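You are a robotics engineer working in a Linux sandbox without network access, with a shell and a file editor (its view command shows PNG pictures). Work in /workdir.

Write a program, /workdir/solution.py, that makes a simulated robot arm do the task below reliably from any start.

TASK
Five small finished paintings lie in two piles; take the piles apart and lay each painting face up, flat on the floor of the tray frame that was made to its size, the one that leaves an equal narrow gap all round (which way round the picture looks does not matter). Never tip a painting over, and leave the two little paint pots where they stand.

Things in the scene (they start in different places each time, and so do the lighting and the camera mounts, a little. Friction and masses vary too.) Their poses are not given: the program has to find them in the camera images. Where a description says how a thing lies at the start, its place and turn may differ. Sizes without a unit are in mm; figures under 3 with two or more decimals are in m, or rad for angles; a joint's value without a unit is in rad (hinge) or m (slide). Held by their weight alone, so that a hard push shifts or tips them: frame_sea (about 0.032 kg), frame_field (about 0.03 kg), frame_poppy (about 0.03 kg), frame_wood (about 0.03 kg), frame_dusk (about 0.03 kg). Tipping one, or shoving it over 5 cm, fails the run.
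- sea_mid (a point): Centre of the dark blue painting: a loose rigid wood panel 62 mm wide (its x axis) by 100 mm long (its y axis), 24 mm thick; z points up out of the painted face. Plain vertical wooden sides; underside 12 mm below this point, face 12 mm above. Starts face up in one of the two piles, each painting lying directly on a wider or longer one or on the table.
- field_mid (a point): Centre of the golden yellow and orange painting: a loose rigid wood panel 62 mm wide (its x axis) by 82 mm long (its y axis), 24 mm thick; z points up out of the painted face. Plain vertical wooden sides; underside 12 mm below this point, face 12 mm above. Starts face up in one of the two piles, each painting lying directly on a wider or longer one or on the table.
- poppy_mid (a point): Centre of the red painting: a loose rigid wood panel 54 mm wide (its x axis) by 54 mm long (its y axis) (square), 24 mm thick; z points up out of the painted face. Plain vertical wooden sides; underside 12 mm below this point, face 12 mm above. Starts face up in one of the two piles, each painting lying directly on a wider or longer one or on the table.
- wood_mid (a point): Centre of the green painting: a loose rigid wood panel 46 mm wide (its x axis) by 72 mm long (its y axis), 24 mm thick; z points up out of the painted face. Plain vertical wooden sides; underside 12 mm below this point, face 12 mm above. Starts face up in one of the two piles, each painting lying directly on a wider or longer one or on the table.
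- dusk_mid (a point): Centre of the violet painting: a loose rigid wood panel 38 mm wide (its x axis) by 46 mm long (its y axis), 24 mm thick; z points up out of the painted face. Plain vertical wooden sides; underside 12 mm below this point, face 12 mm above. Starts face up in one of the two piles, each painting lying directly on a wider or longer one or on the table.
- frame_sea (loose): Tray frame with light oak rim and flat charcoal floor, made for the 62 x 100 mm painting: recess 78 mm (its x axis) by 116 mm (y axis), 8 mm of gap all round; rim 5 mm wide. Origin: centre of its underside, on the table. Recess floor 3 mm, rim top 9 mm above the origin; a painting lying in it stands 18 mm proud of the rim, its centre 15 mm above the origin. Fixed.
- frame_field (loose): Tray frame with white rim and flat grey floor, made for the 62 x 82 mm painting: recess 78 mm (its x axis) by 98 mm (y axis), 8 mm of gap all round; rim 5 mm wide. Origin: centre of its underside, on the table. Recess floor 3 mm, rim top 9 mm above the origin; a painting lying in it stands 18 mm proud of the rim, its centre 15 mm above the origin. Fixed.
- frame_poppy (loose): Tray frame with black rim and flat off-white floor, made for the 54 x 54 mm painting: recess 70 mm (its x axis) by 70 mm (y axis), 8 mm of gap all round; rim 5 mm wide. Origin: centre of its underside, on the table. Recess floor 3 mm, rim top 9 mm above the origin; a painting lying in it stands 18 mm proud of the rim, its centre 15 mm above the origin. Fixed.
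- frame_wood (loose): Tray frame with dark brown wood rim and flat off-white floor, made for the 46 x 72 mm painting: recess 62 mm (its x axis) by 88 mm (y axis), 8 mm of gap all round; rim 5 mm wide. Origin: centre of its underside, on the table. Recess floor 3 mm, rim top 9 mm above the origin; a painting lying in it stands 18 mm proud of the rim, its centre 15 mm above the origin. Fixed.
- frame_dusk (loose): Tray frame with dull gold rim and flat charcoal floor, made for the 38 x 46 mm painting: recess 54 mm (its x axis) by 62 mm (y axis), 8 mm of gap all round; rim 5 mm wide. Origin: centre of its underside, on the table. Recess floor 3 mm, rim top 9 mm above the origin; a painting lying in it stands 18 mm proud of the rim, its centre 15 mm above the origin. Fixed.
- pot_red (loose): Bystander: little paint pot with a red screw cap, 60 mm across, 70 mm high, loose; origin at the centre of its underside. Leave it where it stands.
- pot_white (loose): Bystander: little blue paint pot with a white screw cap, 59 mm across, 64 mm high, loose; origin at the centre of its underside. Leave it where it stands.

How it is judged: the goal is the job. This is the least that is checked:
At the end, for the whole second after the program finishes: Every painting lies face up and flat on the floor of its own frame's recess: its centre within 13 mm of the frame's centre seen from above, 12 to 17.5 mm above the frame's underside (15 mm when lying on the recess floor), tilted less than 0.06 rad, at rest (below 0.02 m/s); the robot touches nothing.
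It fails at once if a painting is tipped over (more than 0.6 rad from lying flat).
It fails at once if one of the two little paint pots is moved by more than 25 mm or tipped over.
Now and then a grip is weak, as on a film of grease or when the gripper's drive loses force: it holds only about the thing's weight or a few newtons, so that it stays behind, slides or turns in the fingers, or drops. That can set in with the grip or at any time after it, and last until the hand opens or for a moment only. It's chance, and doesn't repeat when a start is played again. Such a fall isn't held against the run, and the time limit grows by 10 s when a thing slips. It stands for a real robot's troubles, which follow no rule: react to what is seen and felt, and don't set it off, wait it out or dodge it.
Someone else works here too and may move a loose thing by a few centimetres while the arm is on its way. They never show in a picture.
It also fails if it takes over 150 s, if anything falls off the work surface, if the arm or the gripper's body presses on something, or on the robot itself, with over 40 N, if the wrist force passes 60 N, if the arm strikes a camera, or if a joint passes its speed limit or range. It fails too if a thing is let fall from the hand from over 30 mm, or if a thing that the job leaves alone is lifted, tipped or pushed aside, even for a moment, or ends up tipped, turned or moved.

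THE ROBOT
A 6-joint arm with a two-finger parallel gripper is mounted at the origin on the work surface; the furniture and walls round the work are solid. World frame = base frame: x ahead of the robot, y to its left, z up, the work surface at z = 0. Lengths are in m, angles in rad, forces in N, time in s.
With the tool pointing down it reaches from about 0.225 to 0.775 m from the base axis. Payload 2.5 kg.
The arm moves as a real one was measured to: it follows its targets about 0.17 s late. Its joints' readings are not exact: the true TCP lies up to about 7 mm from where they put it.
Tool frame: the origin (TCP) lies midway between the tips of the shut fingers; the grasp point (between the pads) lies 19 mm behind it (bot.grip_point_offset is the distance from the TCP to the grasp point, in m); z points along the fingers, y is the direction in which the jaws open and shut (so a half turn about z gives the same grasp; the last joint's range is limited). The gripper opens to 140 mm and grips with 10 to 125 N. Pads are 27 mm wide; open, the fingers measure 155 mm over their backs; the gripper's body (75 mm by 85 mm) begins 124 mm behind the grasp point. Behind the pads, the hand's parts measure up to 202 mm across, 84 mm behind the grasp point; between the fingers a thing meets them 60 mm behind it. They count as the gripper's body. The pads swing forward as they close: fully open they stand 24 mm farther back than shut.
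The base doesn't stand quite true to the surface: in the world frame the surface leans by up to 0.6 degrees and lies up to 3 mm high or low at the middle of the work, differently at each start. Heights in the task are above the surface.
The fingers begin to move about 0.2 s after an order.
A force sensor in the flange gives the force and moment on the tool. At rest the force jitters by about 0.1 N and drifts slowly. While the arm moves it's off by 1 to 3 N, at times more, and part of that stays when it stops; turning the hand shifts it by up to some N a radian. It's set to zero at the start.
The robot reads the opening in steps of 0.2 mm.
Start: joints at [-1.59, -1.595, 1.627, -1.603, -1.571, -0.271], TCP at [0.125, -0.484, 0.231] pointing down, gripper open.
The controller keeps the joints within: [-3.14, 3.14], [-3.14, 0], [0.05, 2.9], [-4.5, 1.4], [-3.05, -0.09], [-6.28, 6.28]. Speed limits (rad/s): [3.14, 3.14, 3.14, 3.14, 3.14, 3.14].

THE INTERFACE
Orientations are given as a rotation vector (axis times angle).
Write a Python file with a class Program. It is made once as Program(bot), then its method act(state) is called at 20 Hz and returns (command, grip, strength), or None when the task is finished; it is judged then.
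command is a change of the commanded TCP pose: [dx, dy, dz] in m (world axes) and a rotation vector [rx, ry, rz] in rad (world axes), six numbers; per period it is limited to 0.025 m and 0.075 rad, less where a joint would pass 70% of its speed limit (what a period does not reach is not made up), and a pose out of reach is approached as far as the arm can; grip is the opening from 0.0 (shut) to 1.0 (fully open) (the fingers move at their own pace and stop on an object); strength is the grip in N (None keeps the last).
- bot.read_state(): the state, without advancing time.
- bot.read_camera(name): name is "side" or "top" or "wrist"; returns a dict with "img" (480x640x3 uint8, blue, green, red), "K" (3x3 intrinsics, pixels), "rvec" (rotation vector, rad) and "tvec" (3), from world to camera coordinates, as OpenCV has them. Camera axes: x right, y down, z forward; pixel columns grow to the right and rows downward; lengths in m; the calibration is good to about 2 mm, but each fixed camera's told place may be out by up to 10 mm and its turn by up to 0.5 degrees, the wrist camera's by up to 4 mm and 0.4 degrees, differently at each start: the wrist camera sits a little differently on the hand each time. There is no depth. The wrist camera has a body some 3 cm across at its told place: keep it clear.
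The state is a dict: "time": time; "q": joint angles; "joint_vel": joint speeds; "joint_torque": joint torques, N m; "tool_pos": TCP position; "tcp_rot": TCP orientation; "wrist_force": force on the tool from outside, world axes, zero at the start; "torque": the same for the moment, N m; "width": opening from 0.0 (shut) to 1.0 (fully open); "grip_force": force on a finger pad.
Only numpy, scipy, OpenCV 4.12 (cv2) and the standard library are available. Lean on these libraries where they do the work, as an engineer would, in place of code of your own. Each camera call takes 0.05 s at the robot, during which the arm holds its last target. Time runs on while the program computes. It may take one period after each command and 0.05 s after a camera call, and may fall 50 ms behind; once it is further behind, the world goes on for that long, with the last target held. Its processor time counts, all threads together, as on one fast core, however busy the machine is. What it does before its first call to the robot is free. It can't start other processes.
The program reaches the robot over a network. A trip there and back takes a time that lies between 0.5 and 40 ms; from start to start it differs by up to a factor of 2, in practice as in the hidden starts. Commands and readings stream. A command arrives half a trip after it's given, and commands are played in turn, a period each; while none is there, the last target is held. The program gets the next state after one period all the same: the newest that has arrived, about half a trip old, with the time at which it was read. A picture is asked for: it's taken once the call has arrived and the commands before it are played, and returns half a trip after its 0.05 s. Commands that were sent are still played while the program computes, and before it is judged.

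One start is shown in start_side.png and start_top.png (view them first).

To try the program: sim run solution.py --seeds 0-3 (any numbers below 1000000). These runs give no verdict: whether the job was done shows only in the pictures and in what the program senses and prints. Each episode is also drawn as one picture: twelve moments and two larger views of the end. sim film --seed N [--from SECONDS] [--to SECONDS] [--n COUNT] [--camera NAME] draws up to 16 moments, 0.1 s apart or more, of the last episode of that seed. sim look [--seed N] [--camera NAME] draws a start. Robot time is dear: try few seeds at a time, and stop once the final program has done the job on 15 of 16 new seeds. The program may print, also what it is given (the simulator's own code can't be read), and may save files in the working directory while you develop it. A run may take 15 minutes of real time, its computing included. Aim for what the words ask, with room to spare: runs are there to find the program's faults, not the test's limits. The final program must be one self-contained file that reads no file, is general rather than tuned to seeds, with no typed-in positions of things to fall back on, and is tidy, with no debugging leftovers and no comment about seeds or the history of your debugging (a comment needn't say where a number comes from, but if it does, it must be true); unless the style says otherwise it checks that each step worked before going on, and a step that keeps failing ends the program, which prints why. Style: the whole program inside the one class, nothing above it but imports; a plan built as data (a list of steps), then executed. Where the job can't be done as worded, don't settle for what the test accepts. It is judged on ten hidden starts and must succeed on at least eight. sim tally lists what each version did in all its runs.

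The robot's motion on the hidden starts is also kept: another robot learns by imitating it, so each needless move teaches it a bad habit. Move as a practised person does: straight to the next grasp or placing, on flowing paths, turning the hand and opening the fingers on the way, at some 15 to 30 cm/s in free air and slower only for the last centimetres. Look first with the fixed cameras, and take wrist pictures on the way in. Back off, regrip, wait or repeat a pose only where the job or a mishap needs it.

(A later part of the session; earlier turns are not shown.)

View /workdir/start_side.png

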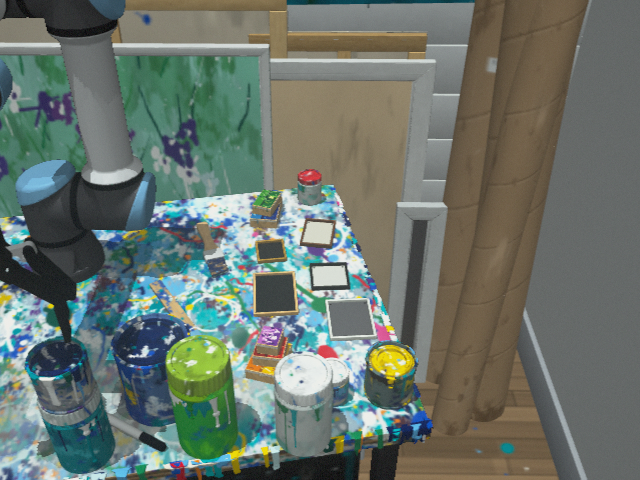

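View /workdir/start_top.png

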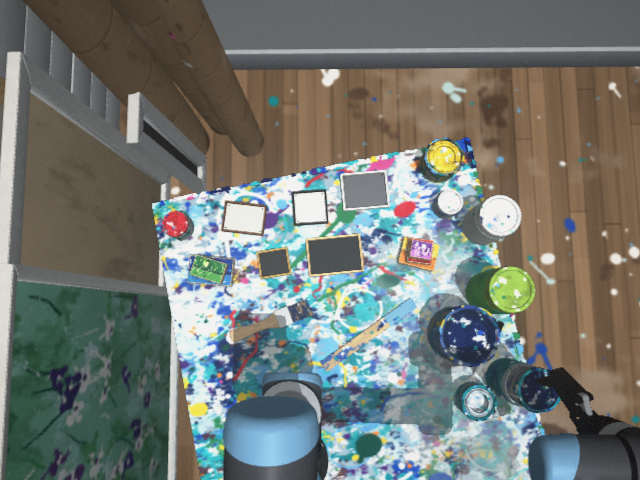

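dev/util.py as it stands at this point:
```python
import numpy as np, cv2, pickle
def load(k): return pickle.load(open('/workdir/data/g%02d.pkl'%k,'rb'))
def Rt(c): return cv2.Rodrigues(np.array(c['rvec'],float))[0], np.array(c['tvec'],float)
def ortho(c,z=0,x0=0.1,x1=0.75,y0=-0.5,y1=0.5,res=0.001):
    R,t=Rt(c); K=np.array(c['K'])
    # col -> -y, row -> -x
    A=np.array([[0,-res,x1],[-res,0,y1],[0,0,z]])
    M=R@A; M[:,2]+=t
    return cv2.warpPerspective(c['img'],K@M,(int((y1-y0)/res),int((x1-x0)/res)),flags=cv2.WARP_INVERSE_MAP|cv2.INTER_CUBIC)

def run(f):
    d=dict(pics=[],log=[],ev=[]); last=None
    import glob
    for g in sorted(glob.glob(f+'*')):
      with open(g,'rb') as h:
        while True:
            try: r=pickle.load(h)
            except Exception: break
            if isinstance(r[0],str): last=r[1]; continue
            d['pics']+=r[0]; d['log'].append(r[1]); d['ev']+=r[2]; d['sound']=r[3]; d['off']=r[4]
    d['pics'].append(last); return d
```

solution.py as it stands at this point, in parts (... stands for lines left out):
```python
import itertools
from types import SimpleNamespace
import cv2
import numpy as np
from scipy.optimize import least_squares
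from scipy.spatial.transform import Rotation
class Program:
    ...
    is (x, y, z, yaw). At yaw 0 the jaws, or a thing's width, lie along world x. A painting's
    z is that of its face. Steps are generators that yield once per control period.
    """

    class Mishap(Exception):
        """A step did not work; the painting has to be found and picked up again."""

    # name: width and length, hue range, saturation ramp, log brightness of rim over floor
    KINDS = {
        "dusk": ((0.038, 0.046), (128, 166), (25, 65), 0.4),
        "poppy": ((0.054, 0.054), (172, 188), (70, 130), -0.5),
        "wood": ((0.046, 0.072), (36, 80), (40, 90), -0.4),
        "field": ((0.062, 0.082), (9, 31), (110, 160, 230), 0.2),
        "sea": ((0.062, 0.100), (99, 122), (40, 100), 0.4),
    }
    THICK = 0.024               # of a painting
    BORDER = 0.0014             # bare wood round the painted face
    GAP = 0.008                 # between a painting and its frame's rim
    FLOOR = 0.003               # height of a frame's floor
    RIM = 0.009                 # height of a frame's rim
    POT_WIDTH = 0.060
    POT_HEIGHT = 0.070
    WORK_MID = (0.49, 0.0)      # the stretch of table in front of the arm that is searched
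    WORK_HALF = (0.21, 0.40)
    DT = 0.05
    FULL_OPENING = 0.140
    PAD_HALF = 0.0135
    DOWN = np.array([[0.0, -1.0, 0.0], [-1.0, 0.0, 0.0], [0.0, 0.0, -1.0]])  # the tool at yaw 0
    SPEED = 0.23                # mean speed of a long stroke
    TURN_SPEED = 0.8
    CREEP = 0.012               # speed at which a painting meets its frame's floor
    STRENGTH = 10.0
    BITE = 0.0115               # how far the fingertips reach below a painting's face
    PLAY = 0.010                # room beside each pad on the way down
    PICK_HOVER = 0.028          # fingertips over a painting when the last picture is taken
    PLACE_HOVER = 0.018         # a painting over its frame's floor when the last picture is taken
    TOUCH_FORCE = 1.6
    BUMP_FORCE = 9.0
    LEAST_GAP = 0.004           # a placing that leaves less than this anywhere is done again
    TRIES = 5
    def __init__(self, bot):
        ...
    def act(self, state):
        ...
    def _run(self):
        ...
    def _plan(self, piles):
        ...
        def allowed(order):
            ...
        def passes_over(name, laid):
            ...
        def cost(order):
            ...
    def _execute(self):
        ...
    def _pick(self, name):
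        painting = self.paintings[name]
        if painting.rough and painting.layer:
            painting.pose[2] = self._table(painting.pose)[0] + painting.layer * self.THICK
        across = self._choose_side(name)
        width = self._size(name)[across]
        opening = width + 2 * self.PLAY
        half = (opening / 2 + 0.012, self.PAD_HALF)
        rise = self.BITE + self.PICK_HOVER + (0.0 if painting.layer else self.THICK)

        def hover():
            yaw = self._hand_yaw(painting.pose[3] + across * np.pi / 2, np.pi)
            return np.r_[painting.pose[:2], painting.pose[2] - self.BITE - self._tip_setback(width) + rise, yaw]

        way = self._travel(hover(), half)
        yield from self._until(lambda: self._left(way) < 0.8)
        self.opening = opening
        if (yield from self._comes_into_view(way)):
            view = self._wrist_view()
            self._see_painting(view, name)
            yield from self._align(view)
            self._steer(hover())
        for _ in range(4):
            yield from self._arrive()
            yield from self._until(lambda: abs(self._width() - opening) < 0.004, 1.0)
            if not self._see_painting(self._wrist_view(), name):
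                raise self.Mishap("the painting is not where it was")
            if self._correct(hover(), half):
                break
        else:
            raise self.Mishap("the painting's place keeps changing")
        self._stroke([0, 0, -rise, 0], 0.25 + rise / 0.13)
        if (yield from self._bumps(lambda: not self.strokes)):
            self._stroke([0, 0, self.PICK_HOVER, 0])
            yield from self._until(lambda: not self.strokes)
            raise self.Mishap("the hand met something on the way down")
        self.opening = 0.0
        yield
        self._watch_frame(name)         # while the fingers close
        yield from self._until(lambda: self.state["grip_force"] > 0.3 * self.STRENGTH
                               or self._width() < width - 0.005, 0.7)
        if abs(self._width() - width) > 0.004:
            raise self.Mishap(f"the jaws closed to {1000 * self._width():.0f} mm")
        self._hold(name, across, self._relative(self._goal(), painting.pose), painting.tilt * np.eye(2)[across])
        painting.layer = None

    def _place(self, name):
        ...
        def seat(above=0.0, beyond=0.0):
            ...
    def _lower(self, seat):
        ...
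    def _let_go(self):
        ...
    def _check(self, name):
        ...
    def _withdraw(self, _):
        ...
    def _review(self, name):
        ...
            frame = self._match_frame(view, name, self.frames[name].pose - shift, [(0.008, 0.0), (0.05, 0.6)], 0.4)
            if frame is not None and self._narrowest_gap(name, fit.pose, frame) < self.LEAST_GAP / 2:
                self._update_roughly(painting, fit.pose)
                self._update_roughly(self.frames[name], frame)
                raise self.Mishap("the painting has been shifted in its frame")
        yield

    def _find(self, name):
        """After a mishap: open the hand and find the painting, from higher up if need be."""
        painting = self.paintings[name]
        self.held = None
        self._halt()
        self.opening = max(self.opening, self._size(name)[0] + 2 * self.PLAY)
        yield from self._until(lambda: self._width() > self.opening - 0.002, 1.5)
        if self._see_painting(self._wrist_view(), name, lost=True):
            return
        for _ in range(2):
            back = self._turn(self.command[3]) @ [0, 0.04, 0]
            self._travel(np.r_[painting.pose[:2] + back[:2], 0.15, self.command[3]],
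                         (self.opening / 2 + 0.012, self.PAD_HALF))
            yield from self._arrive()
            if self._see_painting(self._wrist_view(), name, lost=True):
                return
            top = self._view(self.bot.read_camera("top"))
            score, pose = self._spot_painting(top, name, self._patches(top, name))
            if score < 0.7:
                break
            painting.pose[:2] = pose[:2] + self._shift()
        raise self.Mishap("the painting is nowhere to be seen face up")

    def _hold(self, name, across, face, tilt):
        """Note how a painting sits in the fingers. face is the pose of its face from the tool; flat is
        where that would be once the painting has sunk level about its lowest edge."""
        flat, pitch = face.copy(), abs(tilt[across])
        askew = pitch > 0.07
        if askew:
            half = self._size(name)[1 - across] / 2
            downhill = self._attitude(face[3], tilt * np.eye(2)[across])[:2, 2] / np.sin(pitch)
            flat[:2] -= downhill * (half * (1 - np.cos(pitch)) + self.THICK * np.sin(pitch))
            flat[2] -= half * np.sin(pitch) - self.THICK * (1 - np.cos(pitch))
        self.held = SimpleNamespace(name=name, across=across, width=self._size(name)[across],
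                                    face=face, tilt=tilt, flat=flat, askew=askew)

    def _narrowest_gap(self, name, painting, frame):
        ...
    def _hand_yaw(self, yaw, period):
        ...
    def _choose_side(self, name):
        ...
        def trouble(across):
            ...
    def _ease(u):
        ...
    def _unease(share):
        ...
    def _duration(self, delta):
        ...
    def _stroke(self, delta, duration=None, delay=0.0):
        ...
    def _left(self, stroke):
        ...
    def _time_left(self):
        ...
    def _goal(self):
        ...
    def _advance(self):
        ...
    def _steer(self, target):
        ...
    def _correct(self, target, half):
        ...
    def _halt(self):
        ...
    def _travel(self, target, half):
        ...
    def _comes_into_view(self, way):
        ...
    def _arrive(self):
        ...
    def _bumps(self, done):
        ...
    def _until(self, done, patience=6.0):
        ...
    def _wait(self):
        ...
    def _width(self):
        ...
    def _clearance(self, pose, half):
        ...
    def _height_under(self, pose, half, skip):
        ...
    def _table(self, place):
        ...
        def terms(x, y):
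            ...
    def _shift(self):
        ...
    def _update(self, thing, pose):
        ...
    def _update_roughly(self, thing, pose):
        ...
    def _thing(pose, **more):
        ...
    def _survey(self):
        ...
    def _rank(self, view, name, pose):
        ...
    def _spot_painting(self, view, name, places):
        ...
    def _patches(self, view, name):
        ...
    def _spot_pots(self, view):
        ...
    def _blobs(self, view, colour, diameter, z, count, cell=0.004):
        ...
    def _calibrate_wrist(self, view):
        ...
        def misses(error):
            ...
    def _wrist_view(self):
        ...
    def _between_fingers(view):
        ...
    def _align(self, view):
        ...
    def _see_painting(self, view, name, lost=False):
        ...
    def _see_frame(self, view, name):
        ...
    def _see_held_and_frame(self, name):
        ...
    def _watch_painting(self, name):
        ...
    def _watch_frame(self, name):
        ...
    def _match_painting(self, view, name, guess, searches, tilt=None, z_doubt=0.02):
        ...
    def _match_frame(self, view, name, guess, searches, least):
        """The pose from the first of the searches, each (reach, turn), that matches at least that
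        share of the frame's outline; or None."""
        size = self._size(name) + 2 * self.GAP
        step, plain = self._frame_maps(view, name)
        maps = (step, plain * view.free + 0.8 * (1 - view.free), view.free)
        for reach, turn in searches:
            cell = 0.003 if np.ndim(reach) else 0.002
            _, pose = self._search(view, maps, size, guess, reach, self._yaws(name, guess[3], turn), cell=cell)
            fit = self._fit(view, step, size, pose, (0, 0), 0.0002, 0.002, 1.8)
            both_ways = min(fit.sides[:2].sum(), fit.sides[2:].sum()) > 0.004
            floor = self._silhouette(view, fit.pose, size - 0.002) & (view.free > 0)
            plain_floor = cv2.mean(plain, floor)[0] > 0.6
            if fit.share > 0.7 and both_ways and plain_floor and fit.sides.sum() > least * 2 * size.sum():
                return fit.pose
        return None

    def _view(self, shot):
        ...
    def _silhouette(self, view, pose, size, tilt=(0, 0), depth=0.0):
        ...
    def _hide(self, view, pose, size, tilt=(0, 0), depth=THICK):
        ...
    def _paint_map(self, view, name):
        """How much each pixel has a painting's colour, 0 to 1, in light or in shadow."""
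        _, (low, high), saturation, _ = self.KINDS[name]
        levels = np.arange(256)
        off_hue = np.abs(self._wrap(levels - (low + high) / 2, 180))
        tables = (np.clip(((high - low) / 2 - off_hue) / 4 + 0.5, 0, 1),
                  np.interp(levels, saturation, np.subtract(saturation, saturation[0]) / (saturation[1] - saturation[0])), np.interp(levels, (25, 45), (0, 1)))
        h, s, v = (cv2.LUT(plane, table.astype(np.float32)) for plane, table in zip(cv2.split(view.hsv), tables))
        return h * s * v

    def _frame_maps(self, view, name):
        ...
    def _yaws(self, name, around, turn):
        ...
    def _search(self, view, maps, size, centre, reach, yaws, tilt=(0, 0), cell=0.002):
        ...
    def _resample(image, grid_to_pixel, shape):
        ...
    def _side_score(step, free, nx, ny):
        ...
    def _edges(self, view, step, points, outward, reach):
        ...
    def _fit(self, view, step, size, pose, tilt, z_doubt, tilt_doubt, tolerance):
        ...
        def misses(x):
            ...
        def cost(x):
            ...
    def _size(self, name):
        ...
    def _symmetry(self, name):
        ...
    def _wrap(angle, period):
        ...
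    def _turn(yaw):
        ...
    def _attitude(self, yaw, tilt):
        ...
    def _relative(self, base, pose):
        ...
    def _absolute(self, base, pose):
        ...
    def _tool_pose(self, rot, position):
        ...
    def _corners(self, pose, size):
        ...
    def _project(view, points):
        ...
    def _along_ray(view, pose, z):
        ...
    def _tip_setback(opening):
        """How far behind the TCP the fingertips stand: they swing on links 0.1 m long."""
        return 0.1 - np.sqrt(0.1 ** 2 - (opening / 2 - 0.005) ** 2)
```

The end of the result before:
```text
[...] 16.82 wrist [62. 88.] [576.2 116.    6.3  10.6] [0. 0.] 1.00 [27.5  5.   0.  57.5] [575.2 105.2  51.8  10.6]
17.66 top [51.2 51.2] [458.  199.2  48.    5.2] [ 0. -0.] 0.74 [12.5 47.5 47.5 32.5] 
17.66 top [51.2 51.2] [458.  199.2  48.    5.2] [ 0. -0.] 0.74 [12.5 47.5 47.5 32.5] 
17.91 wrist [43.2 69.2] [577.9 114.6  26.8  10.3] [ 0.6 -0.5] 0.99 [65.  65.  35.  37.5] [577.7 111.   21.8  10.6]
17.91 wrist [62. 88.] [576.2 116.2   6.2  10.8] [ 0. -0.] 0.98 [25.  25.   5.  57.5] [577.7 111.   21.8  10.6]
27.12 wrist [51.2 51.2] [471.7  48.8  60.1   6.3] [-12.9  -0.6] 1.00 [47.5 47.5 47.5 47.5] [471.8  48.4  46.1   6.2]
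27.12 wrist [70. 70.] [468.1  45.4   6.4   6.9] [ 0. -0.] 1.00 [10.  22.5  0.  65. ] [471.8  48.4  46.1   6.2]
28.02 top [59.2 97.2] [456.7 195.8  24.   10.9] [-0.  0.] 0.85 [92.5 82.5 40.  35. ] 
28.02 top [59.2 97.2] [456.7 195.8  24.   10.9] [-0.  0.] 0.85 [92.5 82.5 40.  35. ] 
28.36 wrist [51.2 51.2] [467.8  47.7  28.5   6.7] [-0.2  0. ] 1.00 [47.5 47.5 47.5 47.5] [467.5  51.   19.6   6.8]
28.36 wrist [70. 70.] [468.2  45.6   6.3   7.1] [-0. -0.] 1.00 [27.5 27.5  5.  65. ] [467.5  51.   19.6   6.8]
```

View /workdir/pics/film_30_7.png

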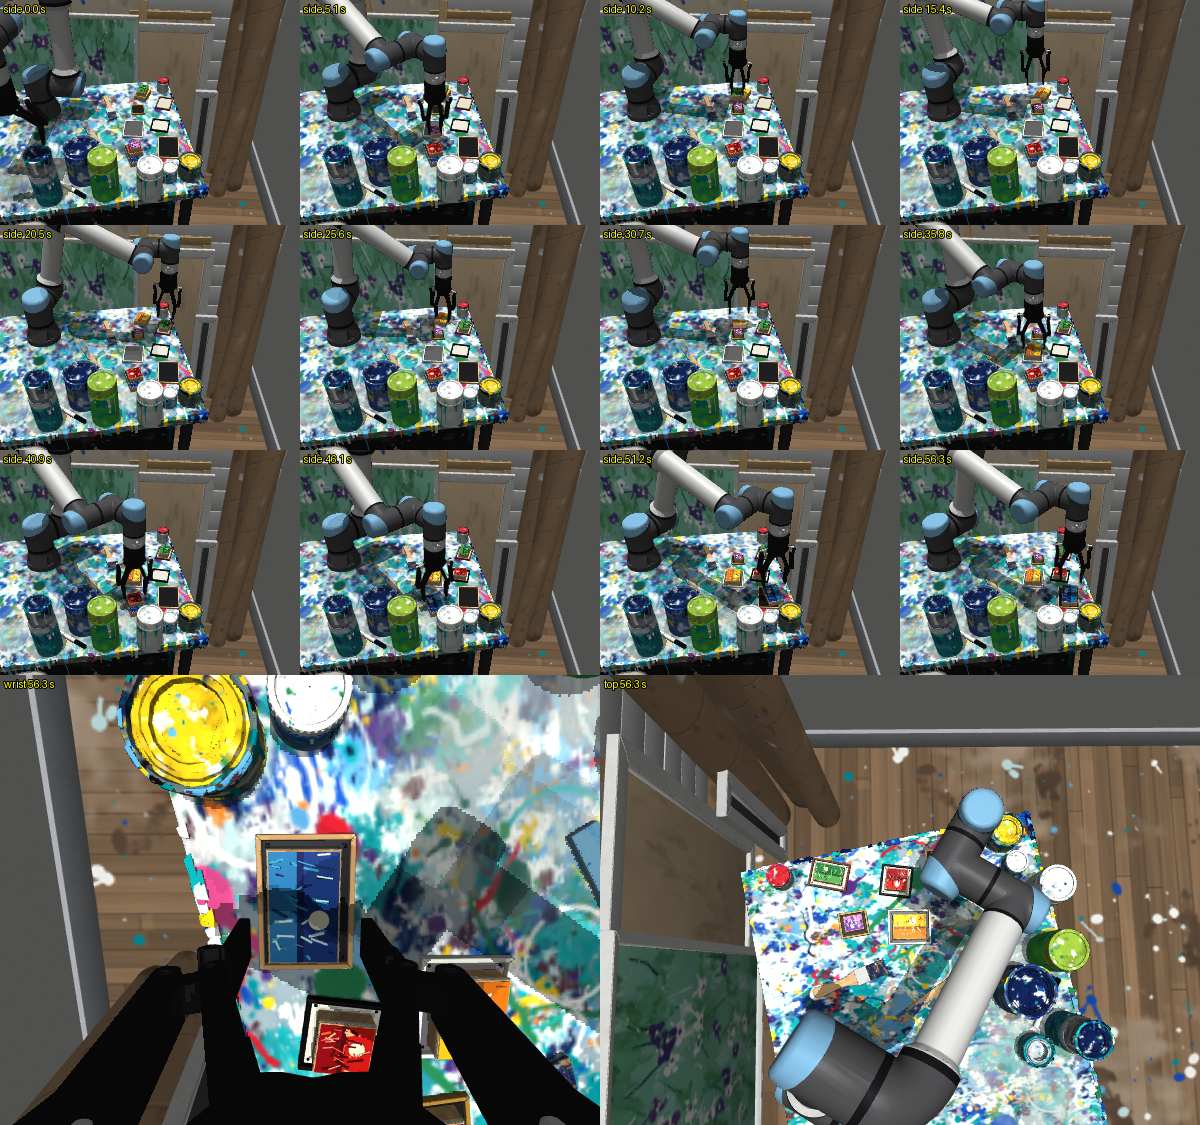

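```bash
cd /workdir/dev; cat > t6.py <<'E'
import glob,collections
from util import *
S=collections.defaultdict(list); worst=[]
for f in glob.glob('../data/r23[1-9]*.pkl'):
    d=run(f)
    for c in d['pics']:
        for size,pose,tilt,share,sides,P,tool in c['fits'][:2]:
            if c['name']=='wrist' and np.linalg.norm(pose[:2]-tool[:2])<.02 and len(c['fits'])<4:
                k=tuple((size*1e3).round().astype(int).tolist()); S[k].append(share)
                if k==(78,98): worst.append((share,c,size,pose,P,sides))
for k,v in sorted(S.items()): print(k,len(v),np.sort(v)[:6].round(2))
worst.sort(key=lambda w:w[0]); ims=[]
for share,c,size,pose,P,sides in worst[:4]:
    im=cv2.resize(c['img'][170:370,240:420],None,fx=2.6,fy=2.6,interpolation=cv2.INTER_CUBIC); ims.append(im); print(share,sides)
cv2.imwrite('../pics/a.png',np.hstack(ims))
E
python3 t6.py
```

View /workdir/pics/a.png

```text
(35, 43) 27 [0.98 1.   1.   1.   1.   1.  ]
(43, 69) 35 [0.5  0.72 0.96 0.96 0.98 0.98]
(51, 51) 21 [0.99 0.99 0.99 0.99 0.99 0.99]
(54, 62) 14 [0.79 0.85 0.88 0.88 0.89 0.91]
(59, 79) 28 [0.97 0.97 0.97 0.98 0.98 0.99]
(59, 97) 27 [0.9  0.97 0.97 0.97 0.99 0.99]
(62, 88) 16 [0.96 0.98 0.98 0.98 0.98 1.  ]
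(70, 70) 13 [0.98 0.98 1.   1.   1.   1.  ]
(78, 98) 14 [0.72 0.73 0.75 0.77 0.82 0.83]
(78, 116) 15 [0.75 0.81 0.88 0.88 0.89 0.93]
0.7192982456140351 [0.0325 0.     0.     0.07  ]
0.7285714285714285 [0.0475 0.0025 0.005  0.0725]
0.7457627118644068 [0.035  0.0025 0.005  0.0675]
0.7692307692307693 [0.035  0.0175 0.     0.0725]
```

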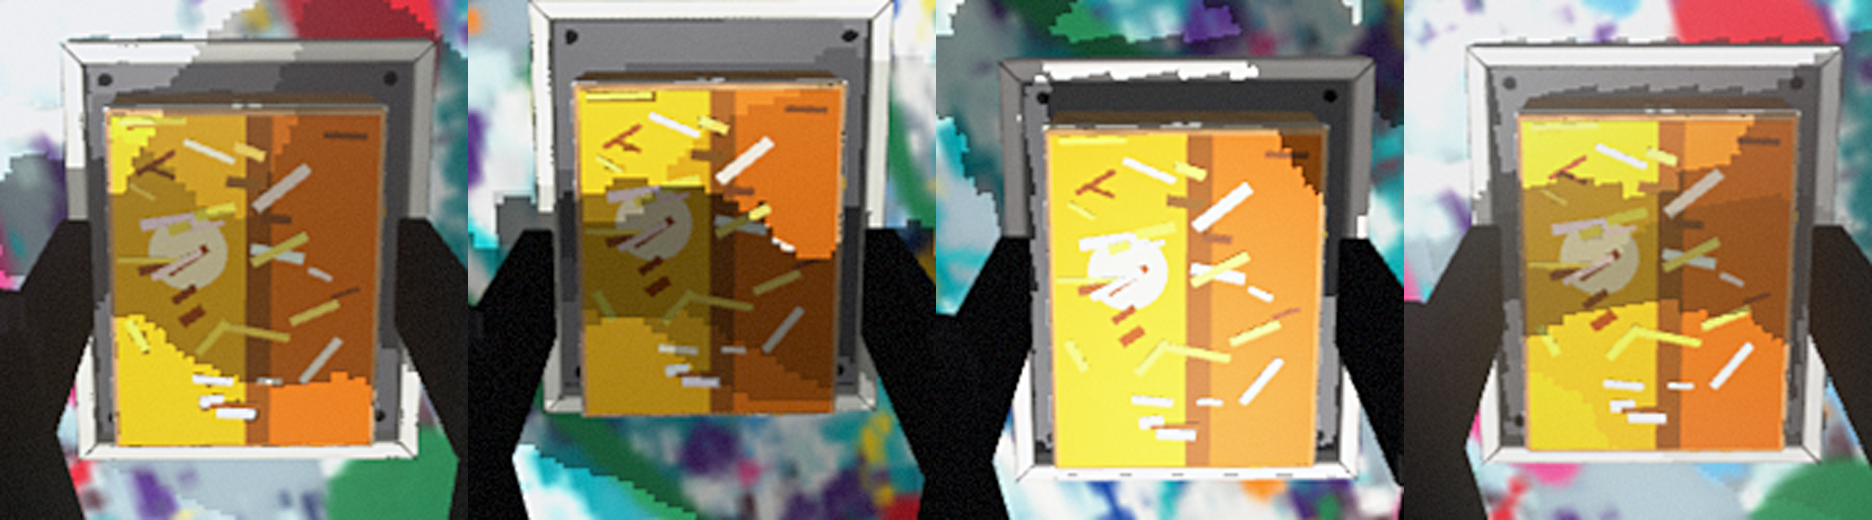

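```bash
cd /workdir; python3 - <<'E'
s=open('solution.py').read()
def rep(a,b):
    global s
    assert s.count(a)==1,(s.count(a),a); s=s.replace(a,b)
def block(a,b,new):
    global s
    i=s.index(a); j=s.index(b,i); s=s[:i]+new+s[j:]
rep("if fit.share > 0.7 and both_ways","if fit.share > 0.6 and both_ways")
rep("flat[:2] -= downhill * (half * (1 - np.cos(pitch)) + self.THICK * np.sin(pitch))","flat[:2] -= downhill * 0.8 * self.THICK * np.sin(pitch)")
rep("once the painting has sunk level about its lowest edge.","once the painting, let go of, has sunk level.")
rep("they swing on links 0.1 m long.","they swing on an arc, 24 mm back when open.")
block("    def _find(","    def _hold(",'''    def _find(self, name):
        """After a mishap: open the hand and find the painting, from higher up if need be."""
        painting = self.paintings[name]
        painting.layer, self.held = None, None
        self._halt()
        self.opening = max(self.opening, self._size(name)[0] + 2 * self.PLAY)
        yield from self._until(lambda: self._width() > self.opening - 0.002, 1.5)
        looks = 0
        while not self._see_painting(self._wrist_view(), name, lost=True):
            looks += 1
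            if looks > 1:
                top = self._view(self.bot.read_camera("top"))
                score, pose = self._spot_painting(top, name, self._patches(top, name))
                if score < 0.7 or looks > 2:
                    raise self.Mishap("the painting is nowhere to be seen face up")
                painting.pose[:2] = pose[:2] + self._shift()
            back = self._turn(self.command[3]) @ [0, 0.04, 0]
            self._travel(np.r_[painting.pose[:2] + back[:2], 0.15, self.command[3]], self._finger_room(self.opening))
            yield from self._arrive()
        if self._narrowest_gap(name, painting.pose, self.frames[name].pose) > self.LEAST_GAP + 0.001:
            self.plan = [step for step in self.plan if step not in (("pick", name), ("place", name))]

    def _finger_room(self, opening):
        """Half the size of the fingers seen from above."""
        return opening / 2 + 0.012, self.PAD_HALF

''')
rep("half = (opening / 2 + 0.012, self.PAD_HALF)","half = self._finger_room(opening)")
rep('''        by_hue''','''        by_hue''') if 0 else None
rep('''        tables = (np.clip(((high - low) / 2 - off_hue) / 4 + 0.5, 0, 1),
                  np.interp(levels, saturation, np.subtract(saturation, saturation[0]) / (saturation[1] - saturation[0])), np.interp(levels, (25, 45), (0, 1)))
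''','''        none, full, cap = saturation
        tables = (np.clip(((high - low) / 2 - off_hue) / 4 + 0.5, 0, 1),
                  (np.clip(levels, none, cap) - none) / (full - none),
                  np.interp(levels, (25, 45), (0, 1)))
''')
rep("How much each pixel has a painting's colour, 0 to 1, in light or in shadow.","How much each pixel has a painting's colour, in light or in shadow: 0 not, 1 or more fully.")
for a,b in (("(25, 65)","(25, 65, 65)"),("(70, 130)","(70, 130, 130)"),("(40, 90)","(40, 90, 90)"),("(40, 100)","(40, 100, 100)")): rep(a,b)
rep("    # name: width and length, hue range, saturation ramp, log brightness of rim over floor\n","    # name: width and length; hue range; saturation at which the colour begins, is full, and stops\n    # counting; log brightness of the frame's rim over its floor that counts as a full edge\n")
open('solution.py','w').write(s)
E
cat solution.py; awk 'length>120' solution.py
```

```text
import itertools
from types import SimpleNamespace

import cv2
import numpy as np
from scipy.optimize import least_squares
from scipy.spatial.transform import Rotation


class Program:
    """Takes two piles of paintings apart and lays each painting in its own frame.

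    The top camera finds everything roughly, and the plan is made from that. The wrist camera
    refines each grasp and each placing on the way in. The hand always points down, so a pose
    is (x, y, z, yaw). At yaw 0 the jaws, or a thing's width, lie along world x. A painting's
    z is that of its face. Steps are generators that yield once per control period.
    """

    class Mishap(Exception):
        """A step did not work; the painting has to be found and picked up again."""

    # name: width and length; hue range; saturation at which the colour begins, is full, and stops
    # counting; log brightness of the frame's rim over its floor that counts as a full edge
    KINDS = {
        "dusk": ((0.038, 0.046), (128, 166), (25, 65, 65), 0.4),
        "poppy": ((0.054, 0.054), (172, 188), (70, 130, 130), -0.5),
        "wood": ((0.046, 0.072), (36, 80), (40, 90, 90), -0.4),
        "field": ((0.062, 0.082), (9, 31), (110, 160, 230), 0.2),
        "sea": ((0.062, 0.100), (99, 122), (40, 100, 100), 0.4),
    }
    THICK = 0.024               # of a painting
    BORDER = 0.0014             # bare wood round the painted face
    GAP = 0.008                 # between a painting and its frame's rim
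    FLOOR = 0.003               # height of a frame's floor
    RIM = 0.009                 # height of a frame's rim
    POT_WIDTH = 0.060
    POT_HEIGHT = 0.070
    WORK_MID = (0.49, 0.0)      # the stretch of table in front of the arm that is searched
    WORK_HALF = (0.21, 0.40)

    DT = 0.05
    FULL_OPENING = 0.140
    PAD_HALF = 0.0135
    DOWN = np.array([[0.0, -1.0, 0.0], [-1.0, 0.0, 0.0], [0.0, 0.0, -1.0]])  # the tool at yaw 0

    SPEED = 0.23                # mean speed of a long stroke
    TURN_SPEED = 0.8
    CREEP = 0.012               # speed at which a painting meets its frame's floor
    STRENGTH = 10.0
    BITE = 0.0115               # how far the fingertips reach below a painting's face
    PLAY = 0.010                # room beside each pad on the way down
    PICK_HOVER = 0.028          # fingertips over a painting when the last picture is taken
    PLACE_HOVER = 0.018         # a painting over its frame's floor when the last picture is taken
    TOUCH_FORCE = 1.6
    BUMP_FORCE = 9.0
    LEAST_GAP = 0.004           # a placing that leaves less than this anywhere is done again
    TRIES = 5

    def __init__(self, bot):
        self.bot = bot
        self.run = self._run()
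        self.state = None
        self.command = None             # the commanded pose
        self.strokes = []               # overlapping moves whose sum is the motion
        self.opening = self.FULL_OPENING
        self.mount = None               # tool to wrist camera, as told
        self.mount_error = np.zeros(3)
        self.paintings, self.frames, self.pots = {}, {}, []
        self.offsets = []               # wrist camera's places less the top camera's
        self.soundings = []             # (x, y, table height, its error)
        self.held = None
        self.last_picture = None
        self.plan = []                  # the steps still to do, each (action, painting)

    def act(self, state):
        self.state = state
        if self.command is None:
            rot = Rotation.from_rotvec(state["tcp_rot"]).as_matrix()
            self.command = self._tool_pose(rot, state["tool_pos"])
        if next(self.run, "done") == "done":
            return None
        move = self._advance()
        return np.r_[move[:3], 0.0, 0.0, move[3]], self.opening / self.FULL_OPENING, self.STRENGTH

    # ------------------------------------------------------------------ the plan

    def _run(self):
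        try:
            self.plan = self._plan(self._survey())
            yield from self._execute()
            print("All five paintings lie in their frames.")
        except self.Mishap as why:
            print(f"Giving up: {why}.")
            self._halt()

    def _plan(self, piles):
        """The steps, for an order that always takes from the top of a pile, is short, and seldom
        carries a painting over one already laid."""
        def allowed(order):
            return all([name for name in order if name in pile] == pile for pile in piles)

        def passes_over(name, laid):
            way = np.linspace(self.paintings[name].pose[:2], self.frames[name].pose[:2], 20)
            return np.linalg.norm(way - self.frames[laid].pose[:2], axis=1).min() < 0.07

        def cost(order):
            stops = [things[name].pose[:2] for name in order for things in (self.paintings, self.frames)]
            travel = np.linalg.norm(np.diff([self.command[:2]] + stops, axis=0), axis=1).sum()
            return travel + 0.1 * sum(passes_over(name, laid) for laid, name in itertools.combinations(order, 2))

        order = min(filter(allowed, itertools.permutations(self.KINDS)), key=cost)
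        print("Piles, from the top:", piles, "Order:", list(order))
        steps = [(action, name) for name in order for action in ("pick", "place", "check")]
        return steps + [("withdraw", None)] + [("review", name) for name in order[:-1]]

    def _execute(self):
        actions = {"find": self._find, "pick": self._pick, "place": self._place, "check": self._check,
                   "withdraw": self._withdraw, "review": self._review}
        failures = dict.fromkeys(self.KINDS, 0)
        while self.plan:
            action, name = self.plan.pop(0)
            try:
                yield from actions[action](name)
            except self.Mishap as why:
                failures[name] += 1
                if failures[name] == self.TRIES:
                    raise self.Mishap(f"{name} failed {self.TRIES} times, last in '{action}': {why}")
                print(f"{self.state['time']:.1f} s: {action} {name}: {why}; trying again.")
                redo = [(again, name) for again in ("find", "pick", "place", "check")]
                if ("withdraw", None) not in self.plan:
                    redo.append(("withdraw", None))
                self.plan = redo + [step for step in self.plan if step not in redo]

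    # ------------------------------------------------------------------ the steps

    def _pick(self, name):
        painting = self.paintings[name]
        if painting.rough and painting.layer:
            painting.pose[2] = self._table(painting.pose)[0] + painting.layer * self.THICK
        across = self._choose_side(name)
        width = self._size(name)[across]
        opening = width + 2 * self.PLAY
        half = self._finger_room(opening)
        rise = self.BITE + self.PICK_HOVER + (0.0 if painting.layer else self.THICK)

        def hover():
            yaw = self._hand_yaw(painting.pose[3] + across * np.pi / 2, np.pi)
            return np.r_[painting.pose[:2], painting.pose[2] - self.BITE - self._tip_setback(width) + rise, yaw]

        way = self._travel(hover(), half)
        yield from self._until(lambda: self._left(way) < 0.8)
        self.opening = opening
        if (yield from self._comes_into_view(way)):
            view = self._wrist_view()
            self._see_painting(view, name)
            yield from self._align(view)
            self._steer(hover())
        for _ in range(4):
            yield from self._arrive()
            yield from self._until(lambda: abs(self._width() - opening) < 0.004, 1.0)
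            if not self._see_painting(self._wrist_view(), name):
                raise self.Mishap("the painting is not where it was")
            if self._correct(hover(), half):
                break
        else:
            raise self.Mishap("the painting's place keeps changing")
        self._stroke([0, 0, -rise, 0], 0.25 + rise / 0.13)
        if (yield from self._bumps(lambda: not self.strokes)):
            self._stroke([0, 0, self.PICK_HOVER, 0])
            yield from self._until(lambda: not self.strokes)
            raise self.Mishap("the hand met something on the way down")
        self.opening = 0.0
        yield
        self._watch_frame(name)         # while the fingers close
        yield from self._until(lambda: self.state["grip_force"] > 0.3 * self.STRENGTH
                               or self._width() < width - 0.005, 0.7)
        if abs(self._width() - width) > 0.004:
            raise self.Mishap(f"the jaws closed to {1000 * self._width():.0f} mm")
        self._hold(name, across, self._relative(self._goal(), painting.pose), painting.tilt * np.eye(2)[across])
        painting.layer = None

    def _place(self, name):
        frame = self.frames[name]
        half = (self.held.width / 2 + 0.01, self._size(name)[1 - self.held.across] / 2)

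        def seat(above=0.0, beyond=0.0):
            flat = self.held.flat
            yaw = self._hand_yaw(frame.pose[3] - flat[3], self._symmetry(name))
            face = self._table(frame.pose)[0] + self.FLOOR + self.THICK
            return np.r_[[*frame.pose[:2], face] + self._turn(yaw) @ ([0, beyond, above] - flat[:3]), yaw]

        way = self._travel(seat(self.PLACE_HOVER), half)
        if (yield from self._comes_into_view(way)):
            self._see_held_and_frame(name)
            self._steer(seat(self.PLACE_HOVER))
        for attempt in range(6):
            yield from self._arrive()
            if self._see_held_and_frame(name):
                if self._correct(seat(self.PLACE_HOVER), half):
                    yield from self._lower(seat())
                    return
            elif attempt % 2:       # twice hidden behind the painting: move that out of the line of sight
                aside = seat(self.PLACE_HOVER + 0.02, 0.035)
                aside[2] = max(aside[2], self._clearance(aside, half) + 0.015)
                self._travel(aside, half)
        self._travel(seat(self.PLACE_HOVER), half)
        yield from self._arrive()
        yield from self._lower(seat())
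        raise self.Mishap("its frame cannot be made out")

    def _lower(self, seat):
        """Lower the held painting until it is felt to rest, then let go of it."""
        held = self.held
        table, doubt = self._table(seat)
        # A weak grip slides with hardly any force, so the fingertips stop short of the rim regardless.
        lowest = max(seat[2] - 0.004, table + self.RIM + 0.001 - self._tip_setback(held.width))
        slow = max(seat[2], lowest) + 0.0025 + 2 * doubt
        self._stroke([0, 0, slow - self._goal()[2], 0], 0.3)
        forces = [self.state["wrist_force"][2]]
        touched = False
        while not touched and self.state["tool_pos"][2] > lowest + 0.001 and len(forces) < 80:
            if len(forces) > 3 and self._goal()[2] > lowest:
                self._stroke([0, 0, -self.CREEP * self.DT, 0], self.DT)
            yield from self._wait()
            forces.append(self.state["wrist_force"][2])
            still = self.state["tool_pos"][2] < slow + 0.003        # the sensor is unsteady in motion
            touched = forces[-1] - np.median(forces) > self.TOUCH_FORCE * (1 if still else 3)
        self._halt()
        rest = self._absolute(self._goal(), held.flat)
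        self.paintings[held.name].pose, self.paintings[held.name].tilt = rest, np.zeros(2)
        if touched and self._goal()[2] < slow and not held.askew:
            self.soundings.append((*rest[:2], rest[2] - self.THICK - self.FLOOR, 0.001))
        yield from self._let_go()

    def _let_go(self):
        name, width = self.held.name, self.held.width
        self.held = None
        self.opening = width + self.PLAY
        yield
        upcoming = [other for action, other in self.plan if action == "pick" and other != name]
        if upcoming:
            self._watch_painting(upcoming[0])       # while the fingers open
        yield from self._until(lambda: self._width() > width + 0.004, 0.5)
        if self._width() <= width + 0.004:          # the fingertips are caught between painting and rim
            self.opening = width + 0.001
            self._stroke([0, 0, 0.008, 0], delay=0.3)
            yield from self._until(lambda: not self.strokes)
            self.opening = width + self.PLAY
            yield from self._until(lambda: self._width() > width + 0.004, 0.6)
        if self._width() <= width + 0.004:
            raise self.Mishap("the fingers do not open")

    def _check(self, name):
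        """See that the painting just let go of lies in the middle of its frame."""
        view = self._wrist_view()
        painting = self.paintings[name]
        if not self._see_painting(self._between_fingers(view), name):
            raise self.Mishap("the painting is not to be seen")
        self._hide(view, painting.pose, self._size(name))
        self._see_frame(view, name)
        gap = self._narrowest_gap(name, painting.pose, self.frames[name].pose)
        if gap < self.LEAST_GAP:
            raise self.Mishap(f"the narrowest gap is {1000 * gap:.1f} mm")
        print(f"{self.state['time']:.1f} s: {name} is in its frame, narrowest gap {1000 * gap:.1f} mm.")
        yield

    def _withdraw(self, _):
        self._stroke([0, 0, 0.08, 0])
        yield from self._until(lambda: not self.strokes)
        self.last_picture = self.bot.read_camera("top")

    def _review(self, name):
        """See that a painting laid earlier has stayed in its frame, unless the arm hides it."""
        view, painting = self._view(self.last_picture), self.paintings[name]
        shift = np.r_[self._shift(), 0, 0]
        fit = self._match_painting(view, name, painting.pose - shift, [(0.008, 0.0), (0.05, 0.6)], z_doubt=0.0002)
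        if fit is not None:
            self._hide(view, fit.pose, self._size(name))
            frame = self._match_frame(view, name, self.frames[name].pose - shift, [(0.008, 0.0), (0.05, 0.6)], 0.4)
            if frame is not None and self._narrowest_gap(name, fit.pose, frame) < self.LEAST_GAP / 2:
                self._update_roughly(painting, fit.pose)
                self._update_roughly(self.frames[name], frame)
                raise self.Mishap("the painting has been shifted in its frame")
        yield

    def _find(self, name):
        """After a mishap: open the hand and find the painting, from higher up if need be."""
        painting = self.paintings[name]
        painting.layer, self.held = None, None
        self._halt()
        self.opening = max(self.opening, self._size(name)[0] + 2 * self.PLAY)
        yield from self._until(lambda: self._width() > self.opening - 0.002, 1.5)
        looks = 0
        while not self._see_painting(self._wrist_view(), name, lost=True):
            looks += 1
            if looks > 1:
                top = self._view(self.bot.read_camera("top"))
                score, pose = self._spot_painting(top, name, self._patches(top, name))
                if score < 0.7 or looks > 2:
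< truncated lines 300-663 >
...layer, (0, 0)) for layer in (1, 2, 3)]
            ways_to_lie += [(1.5, lean) for lean in ((0.35, 0), (-0.35, 0), (0, 0.35), (0, -0.35))]
            fits = [self._match_painting(view, name, np.r_[painting.pose[:2], table + layer * self.THICK, 0.0],
                                         [(0.08, np.pi)], tilt) for layer, tilt in ways_to_lie]
            fit = max(filter(None, fits), key=lambda fit: fit.sides.sum() - 0.02 * np.hypot(*fit.tilt), default=None)
        else:
            fit = self._match_painting(view, name, painting.pose, [(0.022, 0.2), (0.06, np.pi)],
                                       None if painting.layer else painting.tilt)
        if fit is None:
            return False
        if painting.layer:
            sounding = fit.pose[2] - painting.layer * self.THICK
            if abs(sounding - table) < self.THICK / 2:
                self.soundings.append((*fit.pose[:2], sounding, 0.0025))
        self._update(painting, fit.pose)
        painting.tilt = fit.tilt
        return True

    def _see_frame(self, view, name):
        frame = self.frames[name]
        guess = np.r_[frame.pose[:2], self._table(frame.pose)[0] + (self.FLOOR + self.RIM) / 2, frame.pose[3]]
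        pose = self._match_frame(view, name, guess, [(0.03, 0.05), (0.055, 0.6)], 0.12)
        if pose is not None:
            self._update(frame, pose)
        return pose is not None

    def _see_held_and_frame(self, name):
        """Measure, in one picture, how the painting sits in the fingers and where its frame is."""
        view, held = self._wrist_view(), self.held
        fit = self._match_painting(self._between_fingers(view), name, self._absolute(view.tool, held.face),
                                   [(0.006, 0.0), (0.03, 0.3)], held.tilt)
        if fit is not None:
            self._hold(name, held.across, self._relative(view.tool, fit.pose), fit.tilt)
        self._hide(view, self._absolute(view.tool, self.held.face), self._size(name) + 0.002, self.held.tilt)
        return self._see_frame(view, name)

    def _watch_painting(self, name):
        """Look from the top camera where a painting lies now that it is uncovered."""
        painting = self.paintings[name]
        guess = painting.pose - np.r_[self._shift(), 0, 0]
        fit = self._match_painting(self._view(self.bot.read_camera("top")), name, guess,
                                   [(0.012, 0.2), (0.06, np.pi)], z_doubt=0.0002)
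        if fit is not None and painting.layer:
            self._update_roughly(painting, fit.pose)

    def _watch_frame(self, name):
        """Look from the top camera whether a frame has been moved."""
        frame = self.frames[name]
        pose = self._match_frame(self._view(self.bot.read_camera("top")), name, frame.from_top,
                                 [(0.004, 0.0), (0.055, 0.6)], 0.6)
        if pose is not None and np.linalg.norm((pose - frame.from_top) * [1, 1, 0, 0.05]) > 0.003:
            self._update_roughly(frame, pose)

    # ------------------------------------------------------------------ finding rectangles in a picture

    def _match_painting(self, view, name, guess, searches, tilt=None, z_doubt=0.02):
        """The fit from the first of the searches, each (reach, turn), that finds at least three sides
        at about the height guessed; or None. Without a guess at its tilt, the painting lies level."""
        size = self._size(name) - 2 * self.BORDER
        paint = self._paint_map(view, name)
        maps = (paint, np.minimum(paint, view.free), view.free)
        tilt, tilt_doubt = ((0, 0), 0.002) if tilt is None else (tilt, 0.1)
        for reach, turn in searches:
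            _, pose = self._search(view, maps, size, guess, reach, self._yaws(name, guess[3], turn), tilt)
            fit = self._fit(view, paint, size, pose, tilt, z_doubt, tilt_doubt, 1.2)
            if fit.share > 0.85 and np.sort(fit.sides)[1] > 0.015 and abs(fit.pose[2] - guess[2]) < 0.018:
                return fit
        return None

    def _match_frame(self, view, name, guess, searches, least):
        """The pose from the first of the searches, each (reach, turn), that matches at least that
        share of the frame's outline; or None."""
        size = self._size(name) + 2 * self.GAP
        step, plain = self._frame_maps(view, name)
        maps = (step, plain * view.free + 0.8 * (1 - view.free), view.free)
        for reach, turn in searches:
            cell = 0.003 if np.ndim(reach) else 0.002
            _, pose = self._search(view, maps, size, guess, reach, self._yaws(name, guess[3], turn), cell=cell)
            fit = self._fit(view, step, size, pose, (0, 0), 0.0002, 0.002, 1.8)
            both_ways = min(fit.sides[:2].sum(), fit.sides[2:].sum()) > 0.004
            floor = self._silhouette(view, fit.pose, size - 0.002) & (view.free > 0)
            plain_floor = cv2.mean(plain, floor)[0] > 0.6
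            if fit.share > 0.6 and both_ways and plain_floor and fit.sides.sum() > least * 2 * size.sum():
                return fit.pose
        return None

    def _view(self, shot):
        rot, tvec = Rotation.from_rotvec(shot["rvec"]).as_matrix(), np.asarray(shot["tvec"])
        hsv = cv2.cvtColor(shot["img"], cv2.COLOR_BGR2HSV)
        sample = hsv[::8, ::8]
        vivid = np.percentile(sample[sample[..., 2] > 80][:, 1], 98)
        if vivid < 185:     # a washed-out picture
            hsv[..., 1] = cv2.convertScaleAbs(hsv[..., 1], alpha=185 / vivid)
        return SimpleNamespace(hsv=hsv, K=shot["K"], rot=rot, tvec=tvec, P=shot["K"] @ np.c_[rot, tvec],
                               free=np.ones(hsv.shape[:2], np.float32))

    def _silhouette(self, view, pose, size, tilt=(0, 0), depth=0.0):
        """The mask of the pixels that a box covers."""
        box = np.array(list(itertools.product((-0.5, 0.5), (-0.5, 0.5), (-1, 0)))) * [*size, depth]
        outline = self._project(view, box @ self._attitude(pose[3], tilt).T + pose[:3])
        hull = cv2.convexHull(np.round(outline * 16).astype(np.int32))
        return cv2.fillConvexPoly(np.zeros(view.free.shape, np.uint8), hull, 1, shift=4)

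    def _hide(self, view, pose, size, tilt=(0, 0), depth=THICK):
        """Mark the pixels behind a box as telling nothing."""
        view.free[self._silhouette(view, pose, size, tilt, depth) > 0] = 0

    def _paint_map(self, view, name):
        """How much each pixel has a painting's colour, in light or in shadow: 0 not, 1 or more fully."""
        _, (low, high), saturation, _ = self.KINDS[name]
        levels = np.arange(256)
        off_hue = np.abs(self._wrap(levels - (low + high) / 2, 180))
        none, full, cap = saturation
        tables = (np.clip(((high - low) / 2 - off_hue) / 4 + 0.5, 0, 1),
                  (np.clip(levels, none, cap) - none) / (full - none),
                  np.interp(levels, (25, 45), (0, 1)))
        h, s, v = (cv2.LUT(plane, table.astype(np.float32)) for plane, table in zip(cv2.split(view.hsv), tables))
        return h * s * v

    def _frame_maps(self, view, name):
        """A map that steps down from a frame's floor to its rim, and one of colourless pixels."""
        levels = np.arange(256)
        _, s, v = cv2.split(view.hsv)
        step = cv2.LUT(v, (-np.log(levels + 8.0) / self.KINDS[name][3]).astype(np.float32))
        chroma = cv2.multiply(s, v, scale=1 / 255)
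        return step, cv2.LUT(chroma, np.interp(levels, (30, 50), (1, 0)).astype(np.float32))

    def _yaws(self, name, around, turn):
        turn = min(turn, self._symmetry(name) / 2)
        return around + np.linspace(-turn, turn, 2 * int(np.ceil(turn / 0.11)) + 1)

    def _search(self, view, maps, size, centre, reach, yaws, tilt=(0, 0), cell=0.002):
        """(score, pose) of the best rectangle within reach of centre.

        reach is a distance, or one each for x and y. Of the maps, the first steps down by 1 across
        the outline, the second is 1 inside it and the third is 0 where the view is blocked.
        """
        nx, ny = (round(side / 2 / cell) for side in size)
        sx, sy = size[0] / 2 / nx, size[1] / 2 / ny
        best = (-np.inf, None)
        for yaw in yaws:
            turn = self._attitude(yaw, tilt)
            span = np.abs(turn[:2, :2].T) @ reach if np.ndim(reach) else (reach, reach)
            rx, ry = int(span[0] / sx) + 1, int(span[1] / sy) + 1
            mx, my = rx + nx + 1, ry + ny + 1
            grid = turn @ [[sx, 0, -mx * sx], [0, sy, -my * sy], [0, 0, 0]]
            grid[:, 2] += centre[:3]
            warp = view.P[:, :3] @ grid
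            warp[:, 2] += view.P[:, 3]
            step, fill, free = (self._resample(image, warp, (2 * mx + 1, 2 * my + 1)) for image in maps)
            score = 0.5 * cv2.blur(fill, (2 * nx - 1, 2 * ny - 1))[ny + 1:-ny - 1, nx + 1:-nx - 1]
            score += self._side_score(step, free, nx, ny)
            score += self._side_score(cv2.transpose(step), cv2.transpose(free), ny, nx).T
            _, top, _, (i, j) = cv2.minMaxLoc(score)
            if top > best[0]:
                best = (top, np.r_[centre[:3] + turn @ [(i - rx) * sx, (j - ry) * sy, 0], yaw])
        return best

    @staticmethod
    def _resample(image, grid_to_pixel, shape):
        return cv2.warpPerspective(image, grid_to_pixel, shape, flags=cv2.WARP_INVERSE_MAP | cv2.INTER_LINEAR)

    @staticmethod
    def _side_score(step, free, nx, ny):
        """Evidence for a rectangle's left and right sides; one in view but absent counts against."""
        seen = cv2.min(free[:, :-2], free[:, 2:])
        drop = (step[:, :-2] - step[:, 2:]).clip(-1, 1) * seen
        drop, seen = (cv2.blur(m, (1, 2 * ny - 1))[ny + 1:-ny - 1] for m in (drop, seen))
        both = drop[:, 2 * nx:] - drop[:, :-2 * nx] - 0.25 * (seen[:, 2 * nx:] + seen[:, :-2 * nx])
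        return both * (ny / (2 * (nx + ny)))

    def _edges(self, view, step, points, outward, reach):
        """Where step falls most steeply across each point, within reach pixels.

        Returns those pixels, the normals in the image, which points are in view and which were found.
        """
        at = self._project(view, points)
        normal = self._project(view, points + 0.001 * outward) - at
        normal /= np.linalg.norm(normal, axis=1, keepdims=True)
        offsets = np.arange(-reach - 1.5, reach + 1.6, 0.5)
        lines = (at[:, None] + offsets[:, None] * normal[:, None]).astype(np.float32)
        values, seen = (cv2.remap(m, lines, None, cv2.INTER_LINEAR) for m in (step, view.free))
        fall = (values[:, :-4] - values[:, 4:]) * (np.minimum(seen[:, :-4], seen[:, 4:]) > 0.9)
        peak = fall[:, 1:-1].argmax(axis=1) + 1
        weight = np.maximum(fall, 1e-6) * (np.abs(np.arange(fall.shape[1]) - peak[:, None]) <= 2)
        offset = (weight @ offsets[2:-2]) / weight.sum(axis=1)
        mid = len(offsets) // 2
        in_view = seen[:, mid - 3:mid + 4].min(axis=1) > 0.9
        found = in_view & (fall[np.arange(len(at)), peak] > 0.35)
        return at + offset[:, None] * normal, normal, in_view, found

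    def _fit(self, view, step, size, pose, tilt, z_doubt, tilt_doubt, tolerance):
        """Fit a rectangle to its edges. Returns its pose, its tilts about its own x and y, the share
        of the outline in view that matches, and the matched length of each side."""
        spacing = 0.0025
        sides = [(np.eye(3)[axis] * sign, axis, k) for k, (axis, sign) in enumerate(itertools.product((0, 1), (1, -1)))]
        points, outward, side = [], [], []
        for normal, axis, k in sides:
            half = size[1 - axis] / 2 - 0.003
            along = np.linspace(-half, half, int(2 * half / spacing) + 1)
            points.extend(normal * size[axis] / 2 + np.outer(along, np.eye(3)[1 - axis]))
            outward.extend([normal] * len(along))
            side.extend([k] * len(along))
        points, outward, side = np.array(points), np.array(outward), np.array(side)
        start = np.r_[pose, tilt]
        doubt = np.array([0.05, 0.05, z_doubt, 1.0, tilt_doubt, tilt_doubt])

        def misses(x):
            return ((self._project(view, points @ self._attitude(x[3], x[4:]).T + x[:3]) - pixels) * normals).sum(axis=1)

        def cost(x):
            miss = misses(x)
            softened = np.sign(miss) * np.sqrt(np.log1p((miss / 0.6) ** 2))   # outliers weigh little
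            return np.concatenate([softened * found, (x - start) / doubt])

        x = start
        for reach in (4.0, 2.0):
            rot = self._attitude(x[3], x[4:])
            pixels, normals, in_view, found = self._edges(view, step, points @ rot.T + x[:3], outward @ rot.T, reach)
            x = least_squares(cost, x, method="lm", x_scale=doubt, ftol=1e-3).x
        good = found & (np.abs(misses(x)) < tolerance)
        return SimpleNamespace(pose=x[:4], tilt=x[4:], share=good.sum() / max(in_view.sum(), 1),
                               sides=np.bincount(side[good], minlength=4) * spacing)

    # ------------------------------------------------------------------ geometry

    def _size(self, name):
        return np.array(self.KINDS[name][0])

    def _symmetry(self, name):
        """The least turn that leaves a painting's outline the same."""
        width, length = self._size(name)
        return np.pi / 2 if width == length else np.pi

    @staticmethod
    def _wrap(angle, period):
        return (angle + period / 2) % period - period / 2

    @staticmethod
    def _turn(yaw):
        c, s = np.cos(yaw), np.sin(yaw)
        return np.array([[c, -s, 0.0], [s, c, 0.0], [0.0, 0.0, 1.0]])

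    def _attitude(self, yaw, tilt):
        return self._turn(yaw) @ cv2.Rodrigues(np.array([tilt[0], tilt[1], 0.0]))[0]

    def _relative(self, base, pose):
        return np.r_[self._turn(-base[3]) @ (pose[:3] - base[:3]), pose[3] - base[3]]

    def _absolute(self, base, pose):
        return np.r_[base[:3] + self._turn(base[3]) @ pose[:3], base[3] + pose[3]]

    def _tool_pose(self, rot, position):
        level = rot @ self.DOWN.T
        return np.r_[position, np.arctan2(level[1, 0], level[0, 0])]

    def _corners(self, pose, size):
        square = np.array([[1, 1, 0], [-1, 1, 0], [-1, -1, 0], [1, -1, 0]])
        return (square * [size[0] / 2, size[1] / 2, 0]) @ self._turn(pose[3]).T + pose[:3]

    @staticmethod
    def _project(view, points):
        q = points @ view.P[:, :3].T + view.P[:, 3]
        return q[..., :2] / q[..., 2:]

    @staticmethod
    def _along_ray(view, pose, z):
        """The pose at height z that the camera sees at the same pixel."""
        eye = -view.rot.T @ view.tvec
        return np.r_[eye + (pose[:3] - eye) * (z - eye[2]) / (pose[2] - eye[2]), pose[3]]

    @staticmethod
    def _tip_setback(opening):
        """How far behind the TCP the fingertips stand: they swing on an arc, 24 mm back when open."""
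        return 0.1 - np.sqrt(0.1 ** 2 - (opening / 2 - 0.005) ** 2)
            return ((self._project(view, points @ self._attitude(x[3], x[4:]).T + x[:3]) - pixels) * normals).sum(axis=1)
```

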